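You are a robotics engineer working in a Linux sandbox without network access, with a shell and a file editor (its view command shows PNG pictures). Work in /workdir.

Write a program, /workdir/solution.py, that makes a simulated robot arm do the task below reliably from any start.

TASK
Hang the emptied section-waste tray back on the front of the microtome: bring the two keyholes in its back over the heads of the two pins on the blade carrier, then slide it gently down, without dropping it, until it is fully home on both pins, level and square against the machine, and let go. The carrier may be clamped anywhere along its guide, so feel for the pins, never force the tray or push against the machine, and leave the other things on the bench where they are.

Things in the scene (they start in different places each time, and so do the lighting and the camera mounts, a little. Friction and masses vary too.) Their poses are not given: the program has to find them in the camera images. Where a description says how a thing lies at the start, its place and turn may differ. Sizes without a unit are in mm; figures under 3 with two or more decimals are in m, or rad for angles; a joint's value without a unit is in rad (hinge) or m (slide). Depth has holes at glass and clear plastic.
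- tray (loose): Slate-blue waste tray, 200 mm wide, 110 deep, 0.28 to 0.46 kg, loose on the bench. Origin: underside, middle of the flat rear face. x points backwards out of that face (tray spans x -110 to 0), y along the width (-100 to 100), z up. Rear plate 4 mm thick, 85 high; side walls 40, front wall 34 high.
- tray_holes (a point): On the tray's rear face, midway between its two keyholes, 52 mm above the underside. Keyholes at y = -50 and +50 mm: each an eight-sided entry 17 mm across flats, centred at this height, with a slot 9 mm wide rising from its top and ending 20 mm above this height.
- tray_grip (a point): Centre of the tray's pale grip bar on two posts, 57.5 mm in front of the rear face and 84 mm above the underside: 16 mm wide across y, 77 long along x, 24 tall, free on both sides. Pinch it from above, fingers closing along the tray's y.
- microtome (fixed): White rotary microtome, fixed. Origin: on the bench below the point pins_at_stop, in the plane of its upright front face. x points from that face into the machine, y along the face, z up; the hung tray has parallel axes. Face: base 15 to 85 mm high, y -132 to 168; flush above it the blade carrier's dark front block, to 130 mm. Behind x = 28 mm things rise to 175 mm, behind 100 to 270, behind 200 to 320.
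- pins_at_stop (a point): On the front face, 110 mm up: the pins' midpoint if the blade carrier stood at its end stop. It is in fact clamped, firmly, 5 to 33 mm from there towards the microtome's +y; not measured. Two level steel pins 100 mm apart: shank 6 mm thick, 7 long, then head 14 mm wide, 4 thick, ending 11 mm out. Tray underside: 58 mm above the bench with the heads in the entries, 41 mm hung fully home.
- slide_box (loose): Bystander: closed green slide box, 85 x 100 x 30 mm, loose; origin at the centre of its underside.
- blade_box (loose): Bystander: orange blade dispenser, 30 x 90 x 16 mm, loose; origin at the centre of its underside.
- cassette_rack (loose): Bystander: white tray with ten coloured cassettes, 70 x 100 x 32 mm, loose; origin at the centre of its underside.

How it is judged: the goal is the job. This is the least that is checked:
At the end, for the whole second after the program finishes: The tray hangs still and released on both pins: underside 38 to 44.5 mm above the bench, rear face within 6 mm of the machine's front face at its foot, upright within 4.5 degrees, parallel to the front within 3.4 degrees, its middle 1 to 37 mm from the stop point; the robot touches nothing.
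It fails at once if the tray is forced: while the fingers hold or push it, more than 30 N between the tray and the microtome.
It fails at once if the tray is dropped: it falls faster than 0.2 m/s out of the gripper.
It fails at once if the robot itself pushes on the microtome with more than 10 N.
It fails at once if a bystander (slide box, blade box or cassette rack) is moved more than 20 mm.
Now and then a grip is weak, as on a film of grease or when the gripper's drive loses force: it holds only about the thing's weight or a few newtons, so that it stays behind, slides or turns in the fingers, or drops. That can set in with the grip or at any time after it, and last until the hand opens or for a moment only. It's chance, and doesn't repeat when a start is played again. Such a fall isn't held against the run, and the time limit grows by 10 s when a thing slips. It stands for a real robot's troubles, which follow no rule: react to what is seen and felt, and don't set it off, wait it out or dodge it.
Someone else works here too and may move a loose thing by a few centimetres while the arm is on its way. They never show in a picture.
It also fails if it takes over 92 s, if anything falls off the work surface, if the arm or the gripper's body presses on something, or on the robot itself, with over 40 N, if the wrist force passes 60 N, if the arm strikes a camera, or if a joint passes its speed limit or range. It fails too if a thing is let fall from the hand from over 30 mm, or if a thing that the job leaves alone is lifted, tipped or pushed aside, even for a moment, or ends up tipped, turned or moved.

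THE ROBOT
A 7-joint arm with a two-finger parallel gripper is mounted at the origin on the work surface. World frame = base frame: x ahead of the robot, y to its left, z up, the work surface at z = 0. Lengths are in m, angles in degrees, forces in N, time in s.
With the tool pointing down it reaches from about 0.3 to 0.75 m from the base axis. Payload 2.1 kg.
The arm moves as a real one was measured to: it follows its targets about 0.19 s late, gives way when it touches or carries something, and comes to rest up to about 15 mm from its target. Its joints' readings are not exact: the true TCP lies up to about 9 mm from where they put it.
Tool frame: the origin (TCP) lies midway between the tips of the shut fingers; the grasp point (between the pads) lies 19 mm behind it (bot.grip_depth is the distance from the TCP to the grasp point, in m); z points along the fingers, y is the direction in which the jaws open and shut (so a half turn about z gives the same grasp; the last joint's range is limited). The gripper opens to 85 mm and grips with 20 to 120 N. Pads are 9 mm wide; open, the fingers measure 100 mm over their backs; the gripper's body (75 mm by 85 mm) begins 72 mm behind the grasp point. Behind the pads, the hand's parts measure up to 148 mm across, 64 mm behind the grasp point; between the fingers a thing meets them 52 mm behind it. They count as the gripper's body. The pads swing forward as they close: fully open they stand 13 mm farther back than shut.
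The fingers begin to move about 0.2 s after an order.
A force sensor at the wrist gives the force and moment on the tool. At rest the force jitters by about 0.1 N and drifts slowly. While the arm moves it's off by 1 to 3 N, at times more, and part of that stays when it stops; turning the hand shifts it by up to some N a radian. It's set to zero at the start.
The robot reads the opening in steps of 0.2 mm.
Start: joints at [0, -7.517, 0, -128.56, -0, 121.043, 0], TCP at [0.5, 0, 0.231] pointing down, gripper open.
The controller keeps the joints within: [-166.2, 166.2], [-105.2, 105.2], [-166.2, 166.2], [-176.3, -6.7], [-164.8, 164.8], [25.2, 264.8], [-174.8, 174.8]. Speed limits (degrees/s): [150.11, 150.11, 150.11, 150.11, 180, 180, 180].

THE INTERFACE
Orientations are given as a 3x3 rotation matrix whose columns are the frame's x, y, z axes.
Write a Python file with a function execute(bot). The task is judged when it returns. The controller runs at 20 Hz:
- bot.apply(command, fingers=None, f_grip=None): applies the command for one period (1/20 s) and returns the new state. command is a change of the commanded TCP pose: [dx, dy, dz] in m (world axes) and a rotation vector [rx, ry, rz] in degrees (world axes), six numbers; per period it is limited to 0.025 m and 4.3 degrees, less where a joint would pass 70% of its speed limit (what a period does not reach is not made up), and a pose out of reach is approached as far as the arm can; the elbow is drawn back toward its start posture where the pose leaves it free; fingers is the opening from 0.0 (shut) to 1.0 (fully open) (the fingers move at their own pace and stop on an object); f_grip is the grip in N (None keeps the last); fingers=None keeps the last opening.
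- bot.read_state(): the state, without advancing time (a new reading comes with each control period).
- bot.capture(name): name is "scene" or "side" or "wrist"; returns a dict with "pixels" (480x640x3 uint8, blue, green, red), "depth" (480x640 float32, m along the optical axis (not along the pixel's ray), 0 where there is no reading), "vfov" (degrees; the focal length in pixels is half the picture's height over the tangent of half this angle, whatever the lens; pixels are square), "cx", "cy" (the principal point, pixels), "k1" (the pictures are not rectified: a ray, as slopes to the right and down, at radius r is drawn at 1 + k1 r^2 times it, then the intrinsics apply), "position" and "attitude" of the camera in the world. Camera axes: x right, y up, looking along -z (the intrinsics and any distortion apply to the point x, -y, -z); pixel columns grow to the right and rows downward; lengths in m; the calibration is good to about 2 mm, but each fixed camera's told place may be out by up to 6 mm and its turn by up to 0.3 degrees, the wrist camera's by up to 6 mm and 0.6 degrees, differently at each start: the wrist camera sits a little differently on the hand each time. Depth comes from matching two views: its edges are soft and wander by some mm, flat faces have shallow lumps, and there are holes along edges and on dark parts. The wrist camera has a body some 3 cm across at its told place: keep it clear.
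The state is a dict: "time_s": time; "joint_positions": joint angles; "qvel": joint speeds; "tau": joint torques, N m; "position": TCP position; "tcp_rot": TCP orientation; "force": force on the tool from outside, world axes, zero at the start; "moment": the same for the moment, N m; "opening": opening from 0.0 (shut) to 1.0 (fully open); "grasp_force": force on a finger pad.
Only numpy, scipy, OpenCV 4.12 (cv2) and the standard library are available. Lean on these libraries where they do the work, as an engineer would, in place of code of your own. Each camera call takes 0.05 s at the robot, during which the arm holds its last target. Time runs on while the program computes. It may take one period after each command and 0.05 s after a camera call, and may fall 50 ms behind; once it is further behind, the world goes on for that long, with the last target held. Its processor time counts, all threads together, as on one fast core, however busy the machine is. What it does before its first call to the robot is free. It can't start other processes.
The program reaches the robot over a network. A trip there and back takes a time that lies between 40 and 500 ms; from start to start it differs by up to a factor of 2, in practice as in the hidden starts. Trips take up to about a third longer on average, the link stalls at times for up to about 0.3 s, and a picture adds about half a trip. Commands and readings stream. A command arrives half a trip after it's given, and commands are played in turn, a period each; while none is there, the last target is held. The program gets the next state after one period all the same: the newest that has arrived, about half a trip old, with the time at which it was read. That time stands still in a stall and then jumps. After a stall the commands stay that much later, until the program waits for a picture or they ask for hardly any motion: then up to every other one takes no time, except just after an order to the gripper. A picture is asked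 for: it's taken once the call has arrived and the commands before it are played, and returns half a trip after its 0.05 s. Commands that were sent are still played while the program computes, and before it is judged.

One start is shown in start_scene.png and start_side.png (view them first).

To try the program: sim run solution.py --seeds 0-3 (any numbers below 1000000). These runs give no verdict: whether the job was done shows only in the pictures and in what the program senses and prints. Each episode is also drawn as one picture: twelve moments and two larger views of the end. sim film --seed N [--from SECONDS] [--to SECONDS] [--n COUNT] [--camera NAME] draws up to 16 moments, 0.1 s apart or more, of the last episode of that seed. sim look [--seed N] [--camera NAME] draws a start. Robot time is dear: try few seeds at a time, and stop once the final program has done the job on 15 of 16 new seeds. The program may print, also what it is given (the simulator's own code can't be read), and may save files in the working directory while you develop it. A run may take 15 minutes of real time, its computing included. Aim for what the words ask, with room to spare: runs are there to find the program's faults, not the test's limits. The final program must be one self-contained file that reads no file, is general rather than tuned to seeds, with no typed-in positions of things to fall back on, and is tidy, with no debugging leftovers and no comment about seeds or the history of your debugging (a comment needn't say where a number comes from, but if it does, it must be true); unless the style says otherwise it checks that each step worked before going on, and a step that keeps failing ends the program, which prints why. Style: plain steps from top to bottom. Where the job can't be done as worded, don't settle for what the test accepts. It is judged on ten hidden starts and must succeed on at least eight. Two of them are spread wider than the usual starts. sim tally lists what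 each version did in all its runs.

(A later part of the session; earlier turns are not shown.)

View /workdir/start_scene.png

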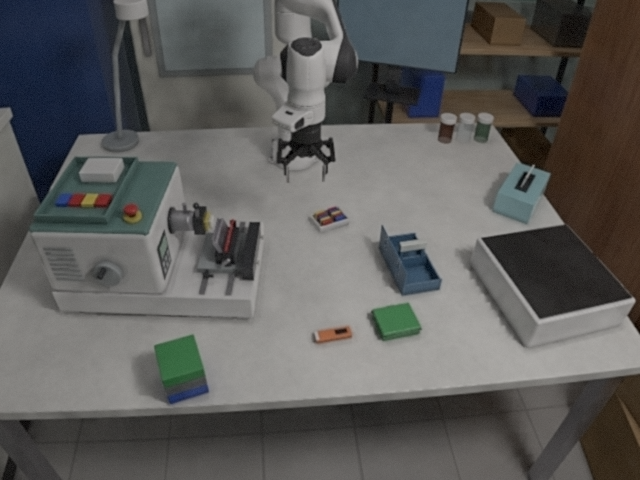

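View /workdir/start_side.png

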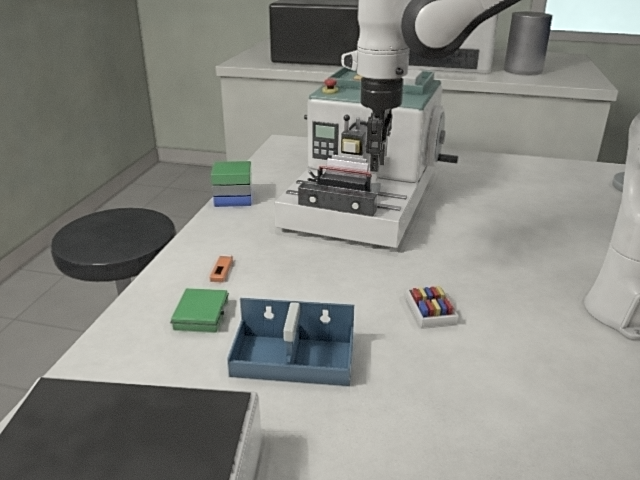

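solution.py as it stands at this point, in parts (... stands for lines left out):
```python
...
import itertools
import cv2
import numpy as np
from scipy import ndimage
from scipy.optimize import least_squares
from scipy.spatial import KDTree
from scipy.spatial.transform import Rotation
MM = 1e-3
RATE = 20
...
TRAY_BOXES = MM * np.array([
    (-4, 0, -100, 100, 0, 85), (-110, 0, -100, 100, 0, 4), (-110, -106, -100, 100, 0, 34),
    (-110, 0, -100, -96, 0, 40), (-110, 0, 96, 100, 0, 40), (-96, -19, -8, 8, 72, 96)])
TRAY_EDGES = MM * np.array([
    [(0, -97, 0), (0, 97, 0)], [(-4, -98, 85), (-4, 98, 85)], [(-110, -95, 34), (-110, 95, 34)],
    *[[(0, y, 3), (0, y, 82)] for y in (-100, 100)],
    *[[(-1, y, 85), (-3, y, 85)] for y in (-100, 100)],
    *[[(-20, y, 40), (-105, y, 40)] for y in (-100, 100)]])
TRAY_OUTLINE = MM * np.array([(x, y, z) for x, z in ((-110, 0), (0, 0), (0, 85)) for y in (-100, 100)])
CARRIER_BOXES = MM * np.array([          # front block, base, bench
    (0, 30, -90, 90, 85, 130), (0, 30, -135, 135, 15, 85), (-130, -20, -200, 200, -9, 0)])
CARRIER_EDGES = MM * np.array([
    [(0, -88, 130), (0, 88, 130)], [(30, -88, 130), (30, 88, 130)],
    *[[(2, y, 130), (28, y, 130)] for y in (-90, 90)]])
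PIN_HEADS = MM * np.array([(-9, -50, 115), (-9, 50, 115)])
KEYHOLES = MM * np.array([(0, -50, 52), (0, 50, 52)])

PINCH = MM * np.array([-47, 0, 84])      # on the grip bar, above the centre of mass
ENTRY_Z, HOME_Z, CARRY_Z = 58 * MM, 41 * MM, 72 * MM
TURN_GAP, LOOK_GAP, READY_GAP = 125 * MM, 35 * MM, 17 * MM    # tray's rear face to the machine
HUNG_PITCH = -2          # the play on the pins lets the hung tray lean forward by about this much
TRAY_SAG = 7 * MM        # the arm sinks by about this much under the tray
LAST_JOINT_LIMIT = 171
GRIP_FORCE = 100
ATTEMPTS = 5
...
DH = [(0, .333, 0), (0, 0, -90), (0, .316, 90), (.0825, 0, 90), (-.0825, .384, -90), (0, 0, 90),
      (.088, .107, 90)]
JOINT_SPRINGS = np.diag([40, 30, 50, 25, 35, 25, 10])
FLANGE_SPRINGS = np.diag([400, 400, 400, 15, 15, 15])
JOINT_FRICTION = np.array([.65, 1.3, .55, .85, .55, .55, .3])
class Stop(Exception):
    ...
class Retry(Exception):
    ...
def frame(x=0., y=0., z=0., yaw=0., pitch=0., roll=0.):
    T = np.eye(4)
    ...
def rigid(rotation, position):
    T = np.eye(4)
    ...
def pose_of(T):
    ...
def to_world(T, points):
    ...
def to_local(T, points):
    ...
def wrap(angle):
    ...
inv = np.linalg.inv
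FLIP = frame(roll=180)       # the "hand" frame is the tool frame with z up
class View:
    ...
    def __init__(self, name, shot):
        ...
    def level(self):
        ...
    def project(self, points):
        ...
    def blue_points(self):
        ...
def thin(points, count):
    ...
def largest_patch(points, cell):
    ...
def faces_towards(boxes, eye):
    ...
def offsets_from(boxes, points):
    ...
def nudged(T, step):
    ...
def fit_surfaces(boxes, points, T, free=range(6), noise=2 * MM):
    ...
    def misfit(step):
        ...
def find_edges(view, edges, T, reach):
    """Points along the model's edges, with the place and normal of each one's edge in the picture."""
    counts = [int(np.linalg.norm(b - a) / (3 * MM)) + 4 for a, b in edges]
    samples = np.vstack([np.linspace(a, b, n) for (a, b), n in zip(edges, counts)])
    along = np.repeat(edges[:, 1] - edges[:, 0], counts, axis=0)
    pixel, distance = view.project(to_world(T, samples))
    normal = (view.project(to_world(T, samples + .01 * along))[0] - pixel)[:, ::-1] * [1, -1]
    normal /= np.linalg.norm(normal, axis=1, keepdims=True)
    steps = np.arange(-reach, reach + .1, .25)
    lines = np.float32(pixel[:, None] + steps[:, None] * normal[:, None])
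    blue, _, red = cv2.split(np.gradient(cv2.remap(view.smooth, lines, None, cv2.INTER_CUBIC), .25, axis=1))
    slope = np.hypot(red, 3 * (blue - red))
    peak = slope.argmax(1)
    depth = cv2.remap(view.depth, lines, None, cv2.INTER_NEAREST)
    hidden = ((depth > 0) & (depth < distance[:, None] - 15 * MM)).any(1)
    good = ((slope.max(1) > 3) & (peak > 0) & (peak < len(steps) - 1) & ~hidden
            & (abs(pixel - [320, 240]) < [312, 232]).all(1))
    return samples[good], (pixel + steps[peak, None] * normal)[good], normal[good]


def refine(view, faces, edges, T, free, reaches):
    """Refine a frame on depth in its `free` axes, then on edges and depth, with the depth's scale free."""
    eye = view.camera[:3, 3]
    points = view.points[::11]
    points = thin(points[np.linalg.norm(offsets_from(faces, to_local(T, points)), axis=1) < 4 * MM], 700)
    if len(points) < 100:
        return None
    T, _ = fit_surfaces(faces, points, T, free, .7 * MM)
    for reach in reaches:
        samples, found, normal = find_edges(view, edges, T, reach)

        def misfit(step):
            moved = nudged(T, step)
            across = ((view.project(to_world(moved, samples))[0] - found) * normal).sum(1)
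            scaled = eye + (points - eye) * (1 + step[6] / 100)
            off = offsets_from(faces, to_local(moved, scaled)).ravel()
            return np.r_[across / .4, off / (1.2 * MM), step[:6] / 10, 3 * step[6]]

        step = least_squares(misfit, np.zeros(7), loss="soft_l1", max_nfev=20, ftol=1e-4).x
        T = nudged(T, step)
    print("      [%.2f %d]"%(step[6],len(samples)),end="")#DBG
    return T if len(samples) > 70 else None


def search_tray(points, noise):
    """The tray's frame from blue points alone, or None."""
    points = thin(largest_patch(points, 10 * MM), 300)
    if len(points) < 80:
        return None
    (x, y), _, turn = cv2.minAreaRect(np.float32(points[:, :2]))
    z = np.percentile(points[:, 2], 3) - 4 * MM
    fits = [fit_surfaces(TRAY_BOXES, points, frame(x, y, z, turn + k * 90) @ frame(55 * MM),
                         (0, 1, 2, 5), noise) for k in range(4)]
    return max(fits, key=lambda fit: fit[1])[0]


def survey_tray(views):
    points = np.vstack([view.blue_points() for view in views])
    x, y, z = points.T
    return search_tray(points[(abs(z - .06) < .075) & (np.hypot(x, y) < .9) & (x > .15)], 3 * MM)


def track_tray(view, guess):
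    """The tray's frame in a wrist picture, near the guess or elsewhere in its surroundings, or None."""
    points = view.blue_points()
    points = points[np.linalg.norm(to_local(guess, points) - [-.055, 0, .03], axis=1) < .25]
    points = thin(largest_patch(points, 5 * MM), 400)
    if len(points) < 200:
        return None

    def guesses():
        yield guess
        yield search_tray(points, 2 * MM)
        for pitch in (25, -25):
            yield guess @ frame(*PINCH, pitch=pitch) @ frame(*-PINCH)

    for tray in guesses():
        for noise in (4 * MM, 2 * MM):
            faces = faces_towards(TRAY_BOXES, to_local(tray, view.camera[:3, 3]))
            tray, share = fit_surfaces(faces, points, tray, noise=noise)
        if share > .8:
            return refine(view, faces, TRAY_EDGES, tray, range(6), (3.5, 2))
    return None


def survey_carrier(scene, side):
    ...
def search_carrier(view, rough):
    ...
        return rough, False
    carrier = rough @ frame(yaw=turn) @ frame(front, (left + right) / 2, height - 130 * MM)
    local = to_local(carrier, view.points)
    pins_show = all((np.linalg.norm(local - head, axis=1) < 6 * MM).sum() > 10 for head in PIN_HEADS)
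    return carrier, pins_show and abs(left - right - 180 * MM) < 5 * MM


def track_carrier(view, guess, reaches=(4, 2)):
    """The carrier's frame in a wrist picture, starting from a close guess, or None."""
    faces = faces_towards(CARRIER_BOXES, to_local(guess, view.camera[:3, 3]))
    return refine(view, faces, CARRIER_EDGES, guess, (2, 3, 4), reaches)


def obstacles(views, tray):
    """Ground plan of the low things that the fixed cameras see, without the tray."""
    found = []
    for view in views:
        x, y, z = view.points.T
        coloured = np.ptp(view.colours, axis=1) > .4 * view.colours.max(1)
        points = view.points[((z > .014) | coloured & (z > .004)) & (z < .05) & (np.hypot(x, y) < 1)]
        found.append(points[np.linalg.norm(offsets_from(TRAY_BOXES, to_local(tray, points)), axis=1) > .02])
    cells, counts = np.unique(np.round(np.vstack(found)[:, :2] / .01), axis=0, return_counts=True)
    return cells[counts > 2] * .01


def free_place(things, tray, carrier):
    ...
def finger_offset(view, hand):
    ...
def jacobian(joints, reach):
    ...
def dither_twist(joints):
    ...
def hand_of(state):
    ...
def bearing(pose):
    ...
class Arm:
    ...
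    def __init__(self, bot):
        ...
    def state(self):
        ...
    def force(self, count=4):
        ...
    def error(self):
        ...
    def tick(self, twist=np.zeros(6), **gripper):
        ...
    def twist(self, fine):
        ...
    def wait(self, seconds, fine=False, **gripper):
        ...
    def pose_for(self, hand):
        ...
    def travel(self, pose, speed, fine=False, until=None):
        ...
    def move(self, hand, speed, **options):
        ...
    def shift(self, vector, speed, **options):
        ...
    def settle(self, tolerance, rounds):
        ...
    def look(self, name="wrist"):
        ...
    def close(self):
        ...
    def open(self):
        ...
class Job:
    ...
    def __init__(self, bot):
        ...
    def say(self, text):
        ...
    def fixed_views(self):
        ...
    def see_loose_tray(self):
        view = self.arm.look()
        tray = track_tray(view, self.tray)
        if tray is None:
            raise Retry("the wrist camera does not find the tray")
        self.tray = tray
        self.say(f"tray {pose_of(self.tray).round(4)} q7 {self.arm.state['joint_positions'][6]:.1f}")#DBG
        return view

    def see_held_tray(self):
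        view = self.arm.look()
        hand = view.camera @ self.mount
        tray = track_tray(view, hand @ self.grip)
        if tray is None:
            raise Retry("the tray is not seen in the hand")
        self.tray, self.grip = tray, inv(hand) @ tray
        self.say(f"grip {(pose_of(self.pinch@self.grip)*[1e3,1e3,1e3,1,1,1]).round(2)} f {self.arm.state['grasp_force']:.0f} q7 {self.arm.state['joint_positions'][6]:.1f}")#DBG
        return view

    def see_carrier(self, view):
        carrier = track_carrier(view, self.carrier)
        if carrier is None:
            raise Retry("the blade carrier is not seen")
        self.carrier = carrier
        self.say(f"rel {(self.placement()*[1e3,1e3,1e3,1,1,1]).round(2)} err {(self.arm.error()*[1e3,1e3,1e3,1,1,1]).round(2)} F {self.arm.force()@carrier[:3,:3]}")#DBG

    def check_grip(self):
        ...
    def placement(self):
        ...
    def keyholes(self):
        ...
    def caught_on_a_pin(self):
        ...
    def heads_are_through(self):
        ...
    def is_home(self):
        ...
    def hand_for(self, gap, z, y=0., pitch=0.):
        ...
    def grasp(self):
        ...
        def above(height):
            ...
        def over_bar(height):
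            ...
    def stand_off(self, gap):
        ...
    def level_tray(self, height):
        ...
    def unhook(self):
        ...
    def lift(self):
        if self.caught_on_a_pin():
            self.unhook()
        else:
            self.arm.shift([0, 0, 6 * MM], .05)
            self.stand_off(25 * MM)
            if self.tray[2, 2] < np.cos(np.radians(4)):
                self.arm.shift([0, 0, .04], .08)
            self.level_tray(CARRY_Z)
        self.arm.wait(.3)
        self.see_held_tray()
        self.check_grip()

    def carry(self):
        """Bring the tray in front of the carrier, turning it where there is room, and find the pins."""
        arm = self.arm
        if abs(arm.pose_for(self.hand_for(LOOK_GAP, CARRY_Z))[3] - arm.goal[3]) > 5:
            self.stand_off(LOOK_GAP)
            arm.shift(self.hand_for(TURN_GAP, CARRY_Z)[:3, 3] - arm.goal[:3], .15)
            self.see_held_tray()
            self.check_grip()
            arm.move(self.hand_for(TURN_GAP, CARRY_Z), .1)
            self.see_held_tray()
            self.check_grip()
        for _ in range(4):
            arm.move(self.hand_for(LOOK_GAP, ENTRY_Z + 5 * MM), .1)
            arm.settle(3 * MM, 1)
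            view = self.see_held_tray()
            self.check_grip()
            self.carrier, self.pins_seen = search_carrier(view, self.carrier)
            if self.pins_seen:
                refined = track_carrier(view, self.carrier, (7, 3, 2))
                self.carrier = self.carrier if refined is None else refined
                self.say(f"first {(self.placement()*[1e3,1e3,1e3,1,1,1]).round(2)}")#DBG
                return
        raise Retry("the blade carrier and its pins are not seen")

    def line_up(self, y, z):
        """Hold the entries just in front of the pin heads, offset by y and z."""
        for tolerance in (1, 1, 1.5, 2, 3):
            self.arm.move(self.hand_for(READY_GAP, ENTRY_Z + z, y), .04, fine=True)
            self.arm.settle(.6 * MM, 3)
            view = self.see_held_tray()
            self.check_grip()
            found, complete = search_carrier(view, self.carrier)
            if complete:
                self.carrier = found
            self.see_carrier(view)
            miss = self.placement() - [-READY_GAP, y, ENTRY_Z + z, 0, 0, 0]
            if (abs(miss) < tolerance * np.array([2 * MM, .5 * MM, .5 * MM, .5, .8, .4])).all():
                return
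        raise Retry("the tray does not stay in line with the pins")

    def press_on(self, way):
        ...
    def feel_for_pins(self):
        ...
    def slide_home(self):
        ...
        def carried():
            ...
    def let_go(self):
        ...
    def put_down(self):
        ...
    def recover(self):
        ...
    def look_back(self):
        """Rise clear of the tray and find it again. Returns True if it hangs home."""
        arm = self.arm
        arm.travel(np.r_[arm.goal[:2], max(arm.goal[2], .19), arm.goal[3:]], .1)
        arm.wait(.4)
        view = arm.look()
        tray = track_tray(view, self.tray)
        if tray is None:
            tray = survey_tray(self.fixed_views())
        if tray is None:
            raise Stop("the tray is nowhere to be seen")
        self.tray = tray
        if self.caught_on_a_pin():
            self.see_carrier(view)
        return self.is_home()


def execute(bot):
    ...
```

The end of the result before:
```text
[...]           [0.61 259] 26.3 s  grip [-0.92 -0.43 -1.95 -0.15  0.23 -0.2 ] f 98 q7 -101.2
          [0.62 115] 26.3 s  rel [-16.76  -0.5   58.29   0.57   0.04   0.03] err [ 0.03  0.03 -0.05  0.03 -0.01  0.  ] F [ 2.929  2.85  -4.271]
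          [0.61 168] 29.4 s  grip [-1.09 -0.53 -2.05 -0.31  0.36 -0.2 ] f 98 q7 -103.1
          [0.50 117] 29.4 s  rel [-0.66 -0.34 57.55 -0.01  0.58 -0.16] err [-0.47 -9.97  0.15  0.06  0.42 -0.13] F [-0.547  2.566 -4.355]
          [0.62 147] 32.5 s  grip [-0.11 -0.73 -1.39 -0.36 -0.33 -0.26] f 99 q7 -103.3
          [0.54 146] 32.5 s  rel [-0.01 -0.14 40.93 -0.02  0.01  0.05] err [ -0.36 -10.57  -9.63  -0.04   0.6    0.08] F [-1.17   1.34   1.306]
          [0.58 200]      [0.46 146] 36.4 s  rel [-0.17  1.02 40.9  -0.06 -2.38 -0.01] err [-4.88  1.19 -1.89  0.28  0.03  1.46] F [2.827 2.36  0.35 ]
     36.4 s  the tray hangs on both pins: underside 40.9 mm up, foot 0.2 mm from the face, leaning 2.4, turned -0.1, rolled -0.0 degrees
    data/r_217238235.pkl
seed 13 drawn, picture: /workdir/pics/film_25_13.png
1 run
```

```bash
cd /workdir; cat > v4.py <<'E'
import pickle,sys
from solution import *
np.set_printoptions(suppress=True,precision=2,linewidth=150)
U=np.r_[1e3,1e3,1e3,1,1,1]
log,caps=pickle.load(open('data/r_217238235.pkl','rb'))
W=[c for c in caps if c[0]=='wrist'];v=View('wrist',W[0][1]);H=hand_of(log[2][1]);mount=inv(v.camera)@H
G=inv(frame(*PINCH,180)@frame(z=-.0187));C=frame(.615,-.237,0,-95.7);ims=[]
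for n,c,s in W:
    if not 16<s['time_s']<27:continue
    v=View('wrist',c);H=v.camera@mount
    T=track_tray(v,H@G)
    C0,ok=search_carrier(v,C)
    C=track_carrier(v,C0,(7,3,2));C1=track_carrier(v,C0);print(s['time_s'],ok,pose_of(C0)*U,pose_of(C)*U,None if C1 is None else pose_of(C1)*U)
    im=cv2.resize(c['pixels'],None,fx=3,fy=3,interpolation=cv2.INTER_CUBIC)
    for e,X in((TRAY_EDGES,T),(CARRIER_EDGES,C0)):
        sm,fo,no=find_edges(v,e,X,4)
        for p,q in zip(v.project(to_world(X,sm))[0],fo):
            cv2.circle(im,tuple(np.int32(p*3+1.5)),1,(0,0,255),-1);cv2.circle(im,tuple(np.int32(q*3+1.5)),1,(0,255,0),-1)
    ims.append(im[200:800])
cv2.imwrite('pics/a.png',np.vstack([ims[1],ims[2]]))
E
python3 v4.py
```

View /workdir/pics/a.png

```text
      [0.62 267]      [0.43 126]      [0.42 126]17.1917 True [ 607.7  -245.87    6.76  -94.6     0.      0.  ] [ 607.94 -247.59    5.96  -94.68   -0.74    0.26] [ 607.96 -247.58    5.98  -94.68   -0.74    0.26]
      [0.62 256]      [0.53 127]      [0.54 132]20.6167 True [ 607.15 -248.34    6.25  -94.33   -0.75    0.26] [ 607.13 -248.11    5.29  -94.67   -0.92    0.25] [ 607.13 -248.15    5.26  -94.65   -0.93    0.25]
      [0.59 257]      [0.63 120]      [0.54 87]24.7167 True [ 607.14 -248.8     6.17  -94.64   -0.92    0.25] [ 607.06 -248.25    5.1   -94.71   -1.01    0.24] [ 607.   -248.87    5.25  -94.54   -0.91    0.24]
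      [0.61 259]      [0.66 128]      [0.64 93]26.5 True [ 607.   -248.89    6.1   -94.95   -1.01    0.24] [ 607.07 -248.39    5.    -94.69   -1.07    0.25] [ 607.15 -249.03    5.04  -95.24   -0.99    0.26]
```

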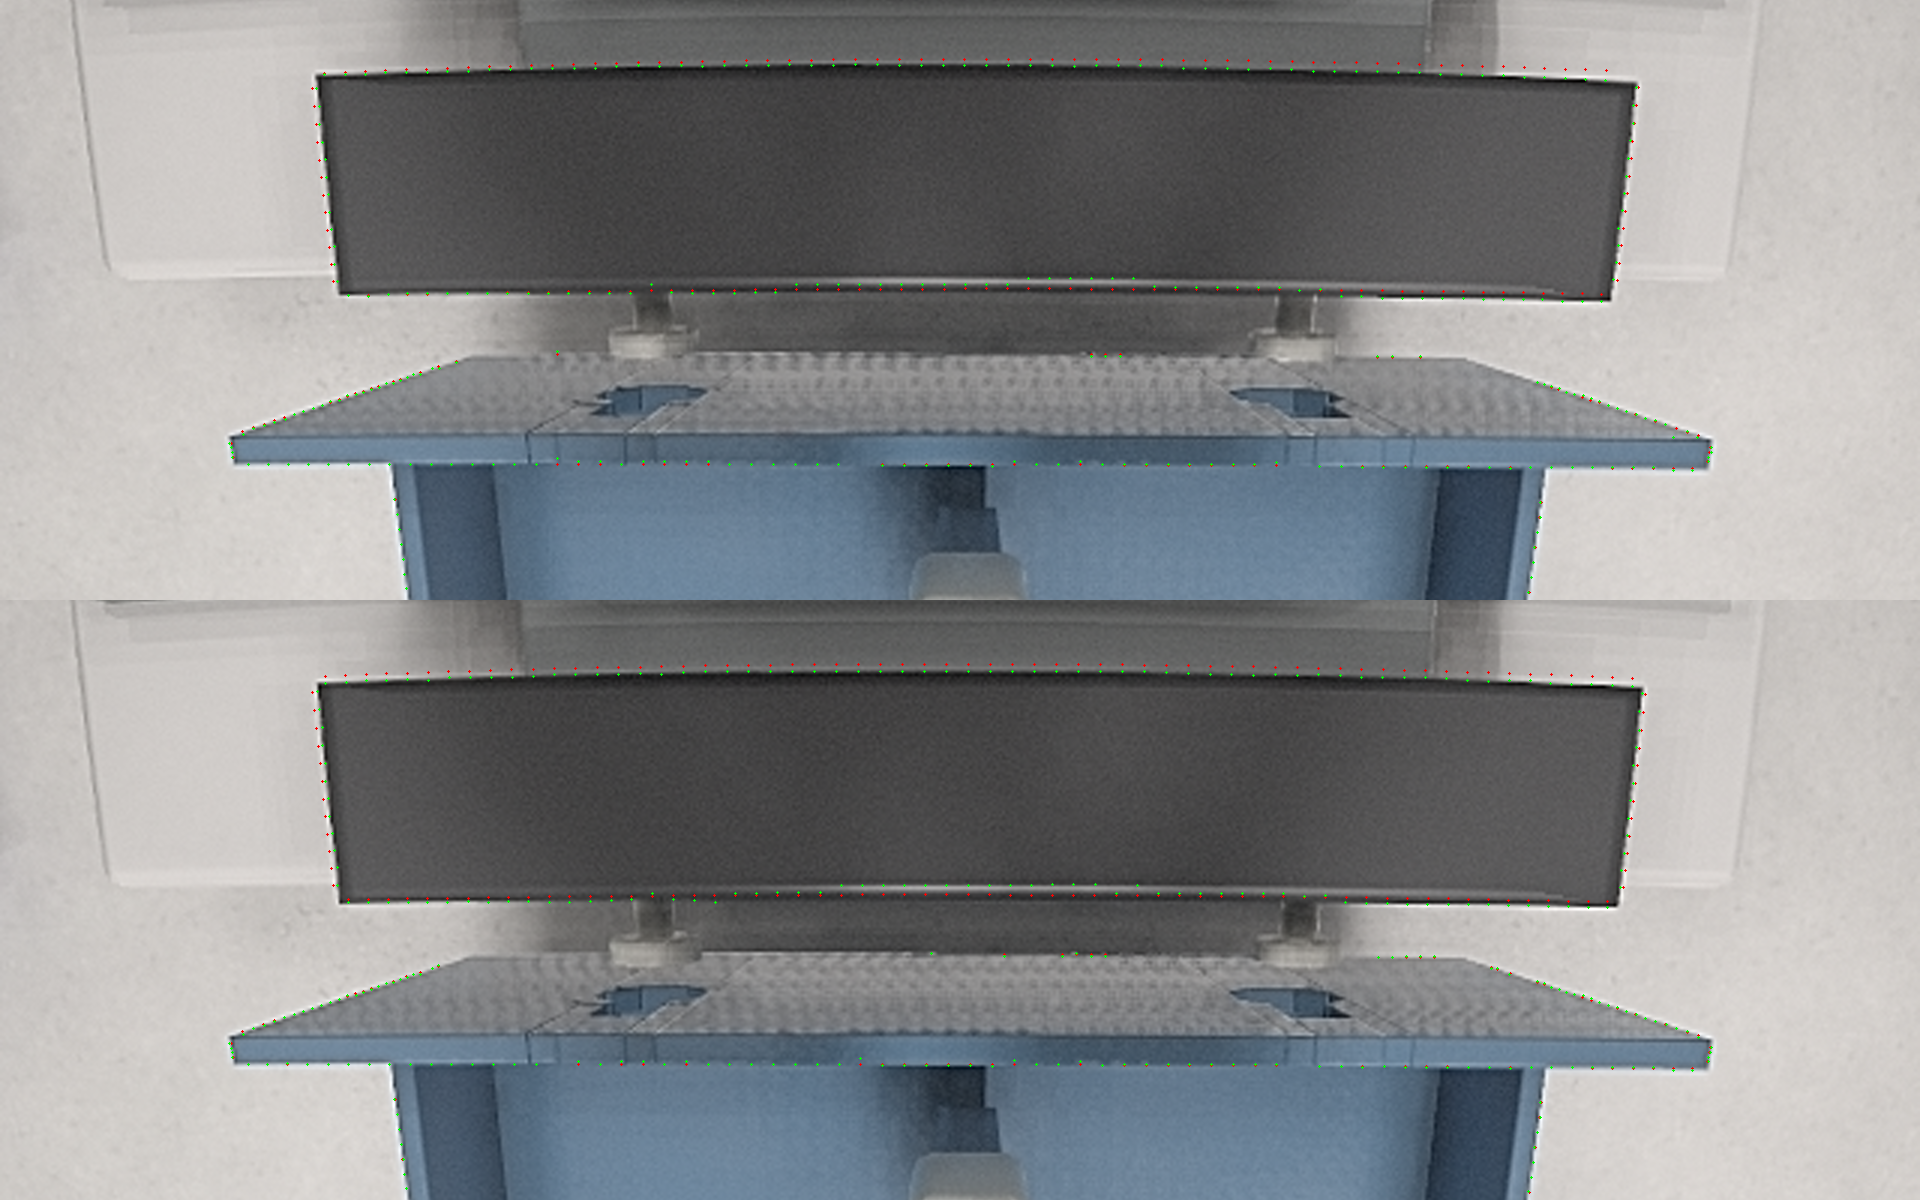

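```bash
cd /workdir; python3 - <<'E'
s=open('solution.py').read()
def rep(a,b):
    global s
    assert s.count(a)==1,a
    s=s.replace(a,b)
rep("""CARRIER_EDGES = MM * np.array([
    [(0, -88, 130), (0, 88, 130)], [(30, -88, 130), (30, 88, 130)],
    *[[(2, y, 130), (28, y, 130)] for y in (-90, 90)]])""","""CARRIER_EDGES = MM * np.array([          # the block's top, without its front edge, which glints
    [(30, -88, 130), (30, 88, 130)], *[[(2, y, 130), (28, y, 130)] for y in (-90, 90)]])""")
rep("/ (3 * MM)) + 4","/ (3 * MM)) + 10")
rep("len(samples) > 70","len(samples) > 30")
rep(s[s.index("def track_carrier"):s.index("def obstacles")],'''def track_carrier(view, guess):
    """The carrier's frame refined in a wrist picture, or the guess if too little of it shows."""
    faces = faces_towards(CARRIER_BOXES, to_local(guess, view.camera[:3, 3]))
    carrier = refine(view, faces, CARRIER_EDGES, guess, (2, 3, 4), (7, 3, 2))
    return guess if carrier is None else carrier


''')
rep("""        carrier = track_carrier(view, self.carrier)
        if carrier is None:
            raise Retry("the blade carrier is not seen")
        self.carrier = carrier
""","""        self.carrier = track_carrier(view, self.carrier)
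        carrier=self.carrier#DBG
""")
rep("""                refined = track_carrier(view, self.carrier, (7, 3, 2))
                self.carrier = self.carrier if refined is None else refined
                self.say(f"first {(self.placement()*[1e3,1e3,1e3,1,1,1]).round(2)}")#DBG
""","""                self.see_carrier(view)
""")
rep("""            found, complete = search_carrier(view, self.carrier)
            if complete:
                self.carrier = found
""","")
open('solution.py','w').write(s)
E
cat > v5.py <<'E'
import pickle,sys,glob,io,contextlib
from solution import *
import solution as S
np.set_printoptions(suppress=True,precision=2,linewidth=170)
U=np.r_[1e3,1e3,1e3,1,1,1];ims=[]
for f in sorted(glob.glob('data/r_*.pkl')):
    log,caps=pickle.load(open(f,'rb'))
    vs=[View(n,c).level() for n,c,s in caps[:2]]
    points = np.vstack([view.blue_points() for view in vs]);x,y,z=points.T
    P=thin(largest_patch(points[(abs(z - .06) < .075) & (np.hypot(x, y) < .9) & (x > .15)],.01),300)
    (x, y), sz, turn = cv2.minAreaRect(np.float32(P[:, :2]));z=np.percentile(P[:,2],3)-.004
    out=[]
    for k in range(4):
        T,sh=fit_surfaces(TRAY_BOXES,P,frame(x,y,z,turn+90*k)@frame(.055),(0,1,2,5),.003)
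        d=np.linalg.norm(offsets_from(TRAY_BOXES,to_local(T,P)),axis=1)*1e3
        out.append('%4.0f %.2f %.2f'%(pose_of(T)[3],sh,np.minimum(d,30).mean()))
    print(f[7:],np.array(sz)*1e3,' | '.join(out))
    T=survey_tray(vs);O=obstacles(vs,T);im=np.full((220,320,3),255,np.uint8)
    for a,b in O:cv2.circle(im,(int(b*200+160),int(a*200)),1,(0,0,0),-1)
    for a,b,_ in P:cv2.circle(im,(int(b*200+160),int(a*200)),0,(255,0,0),-1)
    ims.append(im)
while len(ims)%6:ims.append(ims[0]*0)
cv2.imwrite('pics/a.png',np.vstack([np.hstack(ims[i:i+6]) for i in range(0,len(ims),6)]))
E
python3 v5.py; sed -i 's/C=track_carrier(v,C0,(7,3,2));C1=track_carrier(v,C0)/C1=track_carrier(v,C);C=track_carrier(v,C0)/' v4.py; python3 v4.py; python3 v5.py >/dev/null
```

View /workdir/pics/a.png

```text
215630331.pkl [199.31 128.8 ]   44 0.28 14.78 |  145 0.86 2.46 | -125 0.33 14.57 |  -35 0.51 7.56
215888058.pkl [115.81 196.74]   61 0.66 6.26 |  119 0.40 10.95 | -118 0.85 3.18 |  -55 0.38 12.24
215892119.pkl [205.11 130.35]   25 0.27 14.75 |  117 0.83 2.48 | -154 0.28 14.83 |  -62 0.53 7.35
215908335.pkl [206.46 130.37]   57 0.29 14.57 |  145 0.80 3.43 |  -93 0.31 12.86 |  -34 0.50 7.50
215935076.pkl [112.61 218.3 ]   34 0.73 5.09 | -147 0.70 5.43 | -146 0.70 5.42 |   34 0.73 5.09
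216086112.pkl [119.86 196.63]   80 0.87 1.93 |  173 0.24 14.61 | -100 0.57 6.59 |   -7 0.23 14.76
216093401.pkl [125.73 212.9 ]   13 0.68 5.62 | -168 0.77 4.07 | -168 0.77 4.07 |   13 0.68 5.62
216096721.pkl [118.16 198.31]   24 0.64 6.05 | -160 0.72 4.70 | -160 0.72 4.70 |   21 0.65 6.06
216112309.pkl [201.72 117.49]   54 0.34 13.10 |  151 0.86 2.33 | -126 0.34 13.32 |  -29 0.57 6.96
216173777.pkl [104.17 205.41]   72 0.63 5.37 | -109 0.63 5.50 | -107 0.62 5.47 |   72 0.64 5.44
216174047.pkl [160.64 121.72]   32 0.53 7.53 |  121 0.65 6.64 | -149 0.54 7.17 |  -59 0.86 2.88
216321928.pkl [125.73 225.94]   13 0.63 6.04 | -168 0.73 4.36 | -168 0.73 4.36 |   12 0.63 6.02
216456740.pkl [206.46 130.37]   57 0.29 14.57 |  145 0.80 3.43 |  -93 0.31 12.86 |  -34 0.50 7.50
216635568.pkl [201.72 117.49]   54 0.34 13.10 |  151 0.86 2.33 | -126 0.34 13.32 |  -29 0.57 6.96
216803542.pkl [121.44 201.98]   81 0.55 6.68 |  171 0.33 13.11 |  -99 0.85 2.76 |   -9 0.29 13.83
217124085.pkl [109.22 219.03]   40 0.71 4.91 | -141 0.71 5.22 | -141 0.71 5.22 |   40 0.70 4.89
217238235.pkl [211.04 137.49]   42 0.33 14.48 |  131 0.59 7.44 | -138 0.31 14.54 |  -49 0.84 2.93
      [0.61 318]      [0.49 79]17.1917 True [ 607.7  -245.87    6.76  -94.6     0.      0.  ] [ 607.95 -247.62    5.79  -94.66   -0.69    0.26] [ 615.  -237.     0.   -95.7    0.     0. ]
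      [0.60 300]      [0.50 104]      [0.52 104]20.6167 True [ 607.15 -248.22    6.25  -94.33   -0.69    0.26] [ 607.13 -248.05    5.29  -94.65   -0.9     0.25] [ 607.16 -247.9     5.32  -94.67   -0.83    0.25]
      [0.57 305]      [0.56 104]      [0.62 104]24.7167 True [ 607.15 -248.76    6.18  -94.64   -0.9     0.25] [ 607.07 -248.22    5.11  -94.71   -1.      0.24] [ 607.09 -247.97    5.2   -94.71   -0.9     0.24]
      [0.60 300]      [0.56 104]      [0.63 104]26.5 True [ 607.   -248.88    6.11  -94.95   -1.      0.24] [ 607.07 -248.32    5.07  -94.69   -1.05    0.25] [ 607.09 -247.98    5.16  -94.67   -0.91    0.25]
```

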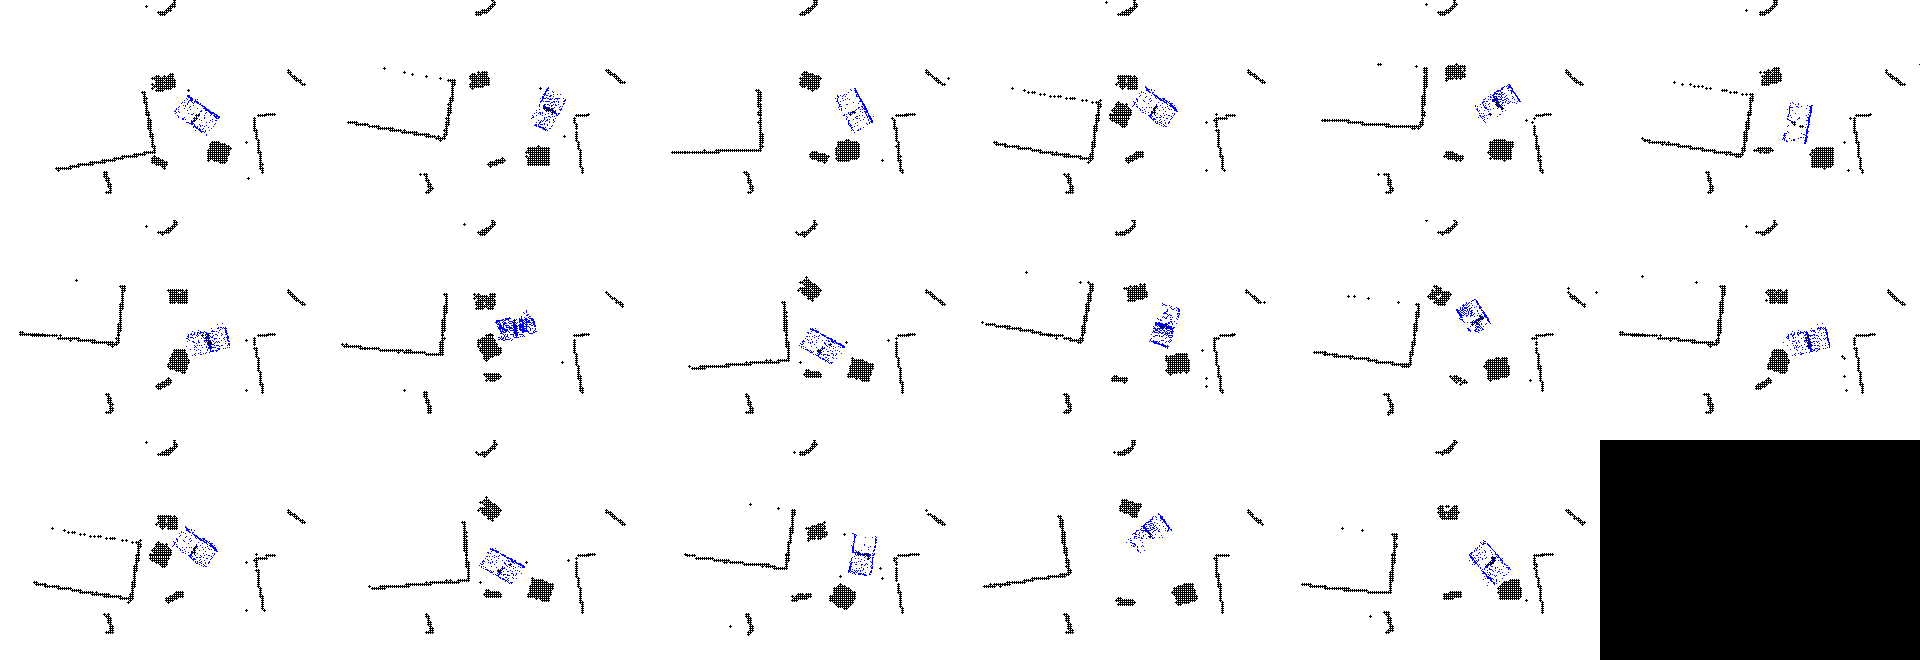

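```bash
cd /workdir; python3 - <<'E'
s=open('solution.py').read()
def rep(a,b):
    global s
    assert s.count(a)==1,a
    s=s.replace(a,b)
rep(s[s.index("def search_tray"):s.index("def track_tray")],'''def search_tray(blue, points, noise):
    """The tray's frame from its blue points, or None. The rear plate may shine grey, so all tall points count."""
    blue = thin(largest_patch(blue, 10 * MM), 300)
    if len(blue) < 80:
        return None
    (x, y), _, turn = cv2.minAreaRect(np.float32(blue[:, :2]))
    z = np.percentile(blue[:, 2], 3) - 4 * MM
    tall = points[abs(points[:, 2] - z - .07) < .02]
    tall = tall[KDTree(blue[:, :2]).query(tall[:, :2], distance_upper_bound=.02)[0] < .02]
    points = np.vstack([blue, thin(tall, 150)])
    fits = [fit_surfaces(TRAY_BOXES, points, frame(x, y, z, turn + k * 90) @ frame(55 * MM), (0, 1, 2, 5), noise)
            for k in range(4)]
    return max(fits, key=lambda fit: fit[1])[0]


def survey_tray(views):
    blue = np.vstack([view.blue_points() for view in views])
    x, y, z = blue.T
    blue = blue[(abs(z - .06) < .075) & (np.hypot(x, y) < .9) & (x > .15)]
    return search_tray(blue, np.vstack([view.points for view in views]), 3 * MM)


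''')
rep("yield search_tray(points, 2 * MM)","yield search_tray(points, view.points, 2 * MM)")
rep("""    for tray in guesses():
""","""    for tray in guesses():
        if tray is None:
            continue
""")
rep("""    return cells[counts > 2] * .01
""","""    cells = cells[counts > 2]
    return cells[KDTree(cells).query_ball_point(cells, 1.5, return_length=True) > 2] * .01
""")
rep("""            self.check_grip()
            self.see_carrier(view)
            miss""","""            self.check_grip()
            found, complete = search_carrier(view, self.carrier)
            if complete:
                self.carrier = found
            self.see_carrier(view)
            miss""")
rep("""        if tray is None:
            raise Retry("the tray is not seen in the hand")
        self.tray, self.grip = tray, inv(hand) @ tray
""","""        if tray is None or np.linalg.norm(to_local(tray, hand[:3, 3]) - self.pinch[:3, 3]) > 60 * MM:
            self.arm.holding = self.arm.holding and self.arm.state["grasp_force"] > .5
            raise Retry("the tray is not seen in the hand")
        self.tray, self.grip = tray, inv(hand) @ tray
""")
open('solution.py','w').write(s)
E
cat > v5.py <<'E'
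import pickle,sys,glob,io,contextlib
from solution import *
import solution as S
np.set_printoptions(suppress=True,precision=2,linewidth=170)
U=np.r_[1e3,1e3,1e3,1,1,1];ims=[]
fs=S.fit_surfaces
def f2(*a,**k):
    r=fs(*a,**k);print('%5.0f %.2f |'%(pose_of(r[0])[3],r[1]),end='');return r
S.fit_surfaces=f2
for f in sorted(glob.glob('data/r_*.pkl')):
    log,caps=pickle.load(open(f,'rb'))
    vs=[View(n,c).level() for n,c,s in caps[:2]]
    T=survey_tray(vs);print(f,pose_of(T)*U)
    if f.endswith('935076.pkl'):
        O=obstacles(vs,T);fx=[View(n,c).level() for n,c,s in caps[2:] if n!='wrist'];H=frame(.487,-.043,.063,-94.7)
        O2=obstacles(fx,H);print(pose_of(free_place(np.vstack([O,O2]),H,survey_carrier(*vs)))*U)
        im=np.full((600,900,3),255,np.uint8)
        for o,col in((O,(0,0,0)),(O2+.003,(0,0,255))):
            for a,b in o:cv2.circle(im,(int(b*600+450),int(a*600)),2,col,-1)
        cv2.imwrite('pics/a.png',im)
E
python3 v5.py
```

View /workdir/pics/a.png

```text
   19 0.25 |  145 0.83 | -127 0.27 |  -35 0.37 |data/r_215630331.pkl [530.02 213.72   2.6  145.2    0.     0.  ]
   62 0.33 |  115 0.38 | -118 0.82 |  -49 0.29 |data/r_215888058.pkl [ 523.4   292.69    4.38 -117.8     0.      0.  ]
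   25 0.25 |  117 0.82 | -153 0.28 |  -62 0.38 |data/r_215892119.pkl [526.17 318.95   6.   117.27   0.     0.  ]
   51 0.25 |  146 0.75 |  -88 0.29 |  -34 0.35 |data/r_215908335.pkl [491.47 205.34   2.42 145.59   0.     0.  ]
   34 0.73 | -146 0.44 | -146 0.45 |   34 0.73 |data/r_215935076.pkl [564.84 318.81   6.2   33.9    0.     0.  ]
[532.  -43.    0.  -94.7   0.    0. ]
   80 0.85 | -151 0.26 | -100 0.41 |   -9 0.21 |data/r_216086112.pkl [627.59 242.04   8.34  79.94   0.     0.  ]
   13 0.49 | -168 0.73 | -168 0.73 |  -30 0.38 |data/r_216093401.pkl [ 552.74  229.89    4.55 -167.85    0.      0.  ]
   23 0.52 | -161 0.70 | -161 0.70 |  -20 0.44 |data/r_216096721.pkl [ 478.7   158.82    4.33 -161.24    0.      0.  ]
   51 0.27 |  151 0.83 | -123 0.28 |  -29 0.38 |data/r_216112309.pkl [584.34 137.35   3.02 150.98   0.     0.  ]
   71 0.68 |  165 0.27 | -109 0.35 |   72 0.68 |data/r_216173777.pkl [547.77 284.09   5.77  71.45   0.     0.  ]
   39 0.44 |  121 0.32 | -148 0.42 |  -59 0.82 |data/r_216174047.pkl [531.58 130.79  -0.15 -58.84   0.     0.  ]
   13 0.45 | -168 0.73 | -168 0.73 |  -35 0.39 |data/r_216321928.pkl [ 553.39  229.2     4.82 -167.89    0.      0.  ]
   51 0.25 |  146 0.75 |  -88 0.29 |  -34 0.35 |data/r_216456740.pkl [491.47 205.34   2.42 145.59   0.     0.  ]
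   51 0.27 |  151 0.83 | -123 0.28 |  -29 0.38 |data/r_216635568.pkl [584.34 137.35   3.02 150.98   0.     0.  ]
   81 0.38 |  136 0.31 |  -99 0.83 |  -11 0.24 |data/r_216803542.pkl [564.16 259.26   4.11 -98.78   0.     0.  ]
   39 0.72 |   39 0.72 | -140 0.35 |  -99 0.35 |data/r_217124085.pkl [513.42 182.41   6.02  39.28   0.     0.  ]
   42 0.29 |  131 0.35 | -150 0.25 |  -49 0.81 |data/r_217238235.pkl [649.74 206.23  -0.02 -48.63   0.     0.  ]
```

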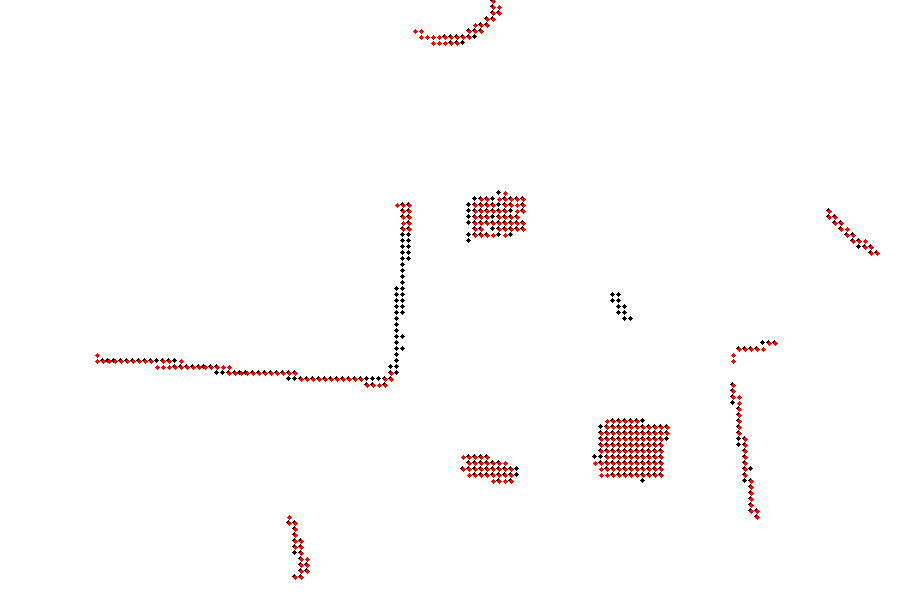

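```bash
cd /workdir; rm data/r_*; python3 - <<'E'
s=open('solution.py').read()
def rep(a,b):
    global s
    assert s.count(a)==1,a
    s=s.replace(a,b)
rep("""        found.append(points[np.linalg.norm(offsets_from(TRAY_BOXES, to_local(tray, points)), axis=1) > .02])
""","""        found.append(points[(abs(to_local(tray, points) - [-.055, 0, .04]) > [.07, .115, .055]).any(1)])
""")
open('solution.py','w').write(s)
E
cat >> inj.py <<'E'
def fake_slip():
    orig=Job.check_grip; st=[0]
    def m(self):
        st[0]+=1
        if st[0]==3: raise Retry("FAKE slip")
        return orig(self)
    Job.check_grip=m
def fake_jam():
    orig=Job.slide_home; st=[0]
    def m(self):
        st[0]+=1
        if st[0]==1:
            self.arm.shift([0,0,-.01],.012,fine=True);self.arm.wait(.5,fine=True); raise Retry("FAKE jam")
        return orig(self)
    Job.slide_home=m
E
t(){ (cat solution.py rec.py inj.py; echo "$2") > run_$1.py; sim run run_$1.py --seeds $3 > o_$1.txt 2>&1; sed 's/ *\[[-0-9.]* [0-9]*\]//g' o_$1.txt | cut -c1-170; }
t b 'bias(9,0,-2.4)' 13; t c 'inject("slide_home",0.1,.26,.4)' 15; t a 'fake_jam()' 16
```

```text
seed 13: ran (37.65 s, 1.68 s of it while the program computed)
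  peaks (forces smoothed over 0.04 s; joint_speed as a share of its limit): {'wrist_N': 5.64, 'joint_speed': 0.42}; upsets: ['tray was moved 32 mm at 2.3 s']
  printed:
      0.7 s  tray [  0.65    0.206  -0.    -48.628   0.      0.   ] carrier [  0.615  -0.237   0.    -95.668   0.      0.   ] [-0.001  0.004  0.019]
  3.9 s  tray [  0.641   0.17    0.005 -47.723  -0.839   0.232] q7 -106.6
  5.9 s  tray [  0.64    0.17    0.005 -47.662  -0.891   0.214] q7 -111.1
  8.3 s  tray [  0.64    0.171   0.005 -47.638  -0.905   0.137] q7 -111.9
 11.2 s  grip [-0.72 -0.2  -1.67 -0.17  0.14 -0.2 ] f 98 q7 -111.9
 13.4 s  grip [-0.8  -0.2  -1.72 -0.2   0.18 -0.13] f 98 q7 -137.1
 14.7 s  grip [-0.77 -0.34 -1.8  -0.23  0.15 -0.17] f 98 q7 -103.9
 17.0 s  grip [-0.78 -0.31 -1.84 -0.17  0.17 -0.2 ] f 98 q7 -99.9
 17.0 s  rel [-47.15   3.97  56.41  -0.92   0.68  -0.93] err [ 2.66 -2.11  1.26  0.03 -0.17 -0.6 ] F [ 2.897  2.484 -4.215]
 20.4 s  grip [-0.73 -0.38 -1.81 -0.18  0.13 -0.19] f 98 q7 -102.1
 20.4 s  rel [-17.31   0.78  56.33   0.12   0.26   0.09] err [-0.21  0.02  0.05 -0.16  0.04  0.02] F [ 2.977  2.631 -4.095]
 24.3 s  grip [-0.71 -0.35 -1.78 -0.18  0.12 -0.21] f 98 q7 -101.1
 24.3 s  rel [-16.84  -1.04  55.94  -0.06   0.    -0.02] err [ 1.1  -0.21 -0.34  0.06  0.02 -0.03] F [ 2.864  2.129 -4.331]
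 26.1 s  grip [-0.72 -0.35 -1.81 -0.16  0.13 -0.22] f 98 q7 -101.1
 26.1 s  rel [-16.85   0.46  55.49   0.01   0.07   0.01] err [-0.38  0.16  0.19 -0.02  0.01 -0.  ] F [ 2.909  2.473 -4.232]
 29.1 s  grip [-0.99 -0.36 -1.93 -0.21  0.31 -0.18] f 98 q7 -102.8
 29.1 s  rel [-0.4   0.53 55.35 -0.02  0.34 -0.05] err [-0.66 -7.32  0.2  -0.01  0.2  -0.11] F [ 0.391  2.535 -4.204]
 32.0 s  grip [-0.31 -0.58 -1.53 -0.26 -0.15 -0.31] f 99 q7 -103.0
 32.0 s  rel [ 0.13  0.92 40.9  -0.03 -0.08  0.03] err [-0.78 -7.78 -9.9  -0.08  0.35  0.11] F [-0.083  1.528  1.198]
 35.9 s  rel [ 0.1   1.51 40.66  0.02 -2.46 -0.09] err [-5.52  1.46 -1.72  0.35 -0.04  1.47] F [2.977 2.307 0.462]
     35.9 s  the tray hangs on both pins: underside 40.7 mm up, foot -0.1 mm from the face, leaning 2.5, turned 0.0, rolled -0.1 degrees
    data/r_217511338.pkl
seed 13 drawn, picture: /workdir/pics/film_26_13.png
1 run
seed 15: ran (31.62 s, 1.46 s of it while the program computed)
  peaks (forces smoothed over 0.04 s; joint_speed as a share of its limit): {'wrist_N': 7.02, 'joint_speed': 0.41}
  printed:
      0.7 s  tray [  0.632   0.146   0.002 -66.507   0.      0.   ] carrier [   0.525   -0.059    0.    -100.093    0.       0.   ] [-0.001 -0.004  0.019]
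  3.5 s  tray [  0.649   0.142   0.005 -64.749   0.234   0.85 ] q7 -93.9
  5.4 s  tray [  0.648   0.141   0.005 -64.681   0.135   0.767] q7 -98.0
  7.7 s  tray [  0.648   0.14    0.005 -64.645   0.09    0.712] q7 -98.7
 10.6 s  grip [-0.78  0.08 -1.21 -0.18  0.12  0.05] f 98 q7 -98.7
 11.7 s  grip [-0.73  0.1  -1.11 -0.17  0.11  0.05] f 98 q7 -100.7
 12.7 s  grip [-0.73  0.09 -1.08 -0.21  0.13  0.13] f 98 q7 -81.8
 15.0 s  grip [-0.63  0.13 -1.08 -0.17  0.05  0.09] f 98 q7 -77.4
 15.0 s  rel [-41.81 -24.98  57.58  -0.32  -0.91  -1.51] err [ 0.72  0.49  1.75 -0.03 -0.78 -0.61] F [ 1.36  -2.328 -4.139]
 19.6 s  grip [-0.59  0.07 -1.02 -0.19  0.03  0.1 ] f 98 q7 -81.7
 19.6 s  rel [-19.41   1.13  57.56  -0.14   0.42  -0.1 ] err [-0.8  -0.99  0.2   0.07  0.28 -0.04] F [ 1.02  -2.572 -4.254]
 21.4 s  grip [-0.63  0.08 -1.05 -0.21  0.06  0.12] f 98 q7 -81.4
 21.4 s  rel [-17.2    0.32  57.86  -0.01   0.18  -0.02] err [-0.27 -0.15  0.04 -0.04  0.06 -0.01] F [ 1.313 -2.605 -3.997]
 24.3 s  grip [-1.    0.09 -1.15 -0.2   0.31  0.13] f 98 q7 -83.3
 24.3 s  rel [-0.28  0.68 57.78  0.02  0.25  0.15] err [-1.48 -8.   -0.35  0.02  0.14  0.11] F [-2.298 -2.661 -4.132]
    INJECT 24.7333
 26.3 s  grip [ -8.36  -0.83 -20.62  -0.14  -1.97  -0.59] f 100 q7 -83.7
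 26.3 s  rel [-0.29  1.46 40.95 -0.11 -2.22 -0.02] err [ -0.74  -0.94 -16.87   0.11   0.08   0.58] F [ 0.916 -4.867  5.609]
 29.9 s  rel [-0.59  1.43 40.96 -0.03 -2.04 -0.03] err [-6.47 -0.4  -1.42  0.33  0.26  1.49] F [ 1.351 -2.875  0.622]
     29.9 s  the tray hangs on both pins: underside 41.0 mm up, foot 0.6 mm from the face, leaning 2.0, turned -0.0, rolled -0.0 degrees
    data/r_217620342.pkl
seed 15 drawn, picture: /workdir/pics/film_27_15.png
1 run
seed 16: ran (64.52 s, 2.76 s of it while the program computed)
  peaks (forces smoothed over 0.04 s; joint_speed as a share of its limit): {'wrist_N': 5.32, 'joint_speed': 0.43}; upsets: ['tray was moved 20 mm at 1.7 s']
  printed:
      0.7 s  tray [   0.489    0.266    0.005 -135.333    0.       0.   ] carrier [  0.629  -0.144   0.    -93.712   0.      0.   ] [ 0.003 -0.     0.019]
  2.6 s  tray [   0.516    0.261    0.004 -134.631    0.694    0.155] q7 -12.3
  4.5 s  tray [   0.515    0.26     0.004 -134.561    0.645    0.275] q7 -15.4
  6.9 s  tray [   0.514    0.26     0.004 -134.543    0.649    0.273] q7 -16.3
  9.8 s  grip [-0.57 -0.67 -0.93 -0.17  0.1  -0.22] f 98 q7 -16.4
 12.1 s  grip [-0.55 -0.7  -0.89 -0.17  0.05 -0.18] f 98 q7 -42.4
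 13.1 s  grip [-0.62 -0.65 -0.91 -0.11  0.08 -0.23] f 98 q7 -72.6
 15.5 s  grip [-0.6  -0.68 -0.88 -0.15  0.04 -0.2 ] f 98 q7 -92.6
 15.5 s  rel [-37.83  -9.79  58.18  -1.     0.77  -1.03] err [ 1.94 -1.92  0.1   0.07  0.23 -0.61] F [-3.55   3.128 -3.062]
 19.6 s  grip [-0.45 -0.68 -0.84 -0.14 -0.05 -0.25] f 98 q7 -94.4
 19.6 s  rel [-17.06   0.97  58.14   0.08   0.02  -0.  ] err [-0.42  0.19  0.08 -0.03 -0.04  0.01] F [-3.879  3.368 -3.043]
 21.3 s  grip [-0.44 -0.66 -0.81 -0.15 -0.06 -0.16] f 98 q7 -94.2
 21.3 s  rel [-17.77   0.11  57.89  -0.2   -0.21   0.08] err [-0.1  -0.03  0.01  0.02  0.02  0.  ] F [-3.912  3.147 -3.201]
 24.4 s  grip [-0.73 -0.66 -0.94 -0.12  0.12 -0.2 ] f 98 q7 -96.2
 24.4 s  rel [-0.1   0.28 57.33 -0.01  0.08 -0.01] err [-0.04 -8.63  0.03 -0.08  0.24 -0.08] F [-7.244  3.539 -3.079]
     26.1 s  FAKE jam
 26.4 s  grip [-0.55 -0.67 -0.82 -0.15  0.01 -0.21] f 98 q7 -96.4
     30.0 s  place [  0.637  -0.096   0.    -92.728   0.      0.   ] from [  0.637  -0.111   0.063 -92.728  -0.365   0.393]
 36.8 s  tray [  0.638  -0.097   0.005 -92.005  -0.07    0.407] q7 -92.9
 38.7 s  tray [  0.638  -0.097   0.005 -91.922  -0.021   0.401] q7 -92.7
 42.3 s  tray [  0.638  -0.097   0.005 -91.896  -0.088   0.409] q7 -92.7
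 45.2 s  grip [-0.04 -0.36 -0.26 -0.02 -0.15 -0.12] f 98 q7 -92.7
 46.9 s  grip [-0.22 -0.4  -0.33 -0.03 -0.02 -0.06] f 98 q7 -93.1
 46.9 s  rel [-33.58  -2.51  63.18   0.02   0.32  -0.42] err [ 0.96  0.04  0.12  0.04 -0.06 -0.48] F [-3.85   3.133 -3.044]
 51.0 s  grip [-0.04 -0.37 -0.26 -0.01 -0.15 -0.15] f 98 q7 -94.3
 51.0 s  rel [-18.3    0.88  57.92   0.03  -0.17  -0.11] err [-0.3  -0.01  0.06 -0.04  0.04  0.01] F [-3.749  3.001 -3.161]
 52.7 s  grip [-0.02 -0.41 -0.2  -0.02 -0.17 -0.11] f 98 q7 -94.4
 52.7 s  rel [-15.38  -0.02  58.31   0.13  -0.14   0.04] err [-0.18  0.52  0.05  0.02 -0.17 -0.01] F [-3.864  3.257 -3.273]
 55.8 s  grip [-0.12 -0.41 -0.25 -0.07 -0.1  -0.12] f 98 q7 -96.5
 55.8 s  rel [-0.06  0.02 57.5   0.    0.1  -0.11] err [-0.21 -9.19  0.13 -0.03  0.25 -0.17] F [-7.651  3.127 -3.204]
 58.8 s  grip [ 0.35 -0.65  0.05 -0.11 -0.4  -0.25] f 99 q7 -96.7
 58.8 s  rel [ 0.07  0.33 40.94 -0.03 -0.06  0.04] err [ 0.01 -9.44 -9.47 -0.1   0.44  0.13] F [-7.435  2.261  2.021]
 62.7 s  rel [ 0.52  1.33 41.1   0.26 -2.11 -0.05] err [-4.36 -0.42  0.08  0.2   0.24  1.28] F [-3.857  3.171  0.37 ]
     62.7 s  the tray hangs on both pins: underside 41.1 mm up, foot -0.5 mm from the face, leaning 2.1, turned 0.3, rolled -0.0 degrees
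    data/r_217783865.pkl
seed 16 drawn, picture: /workdir/pics/film_28_16.png
1 run
```

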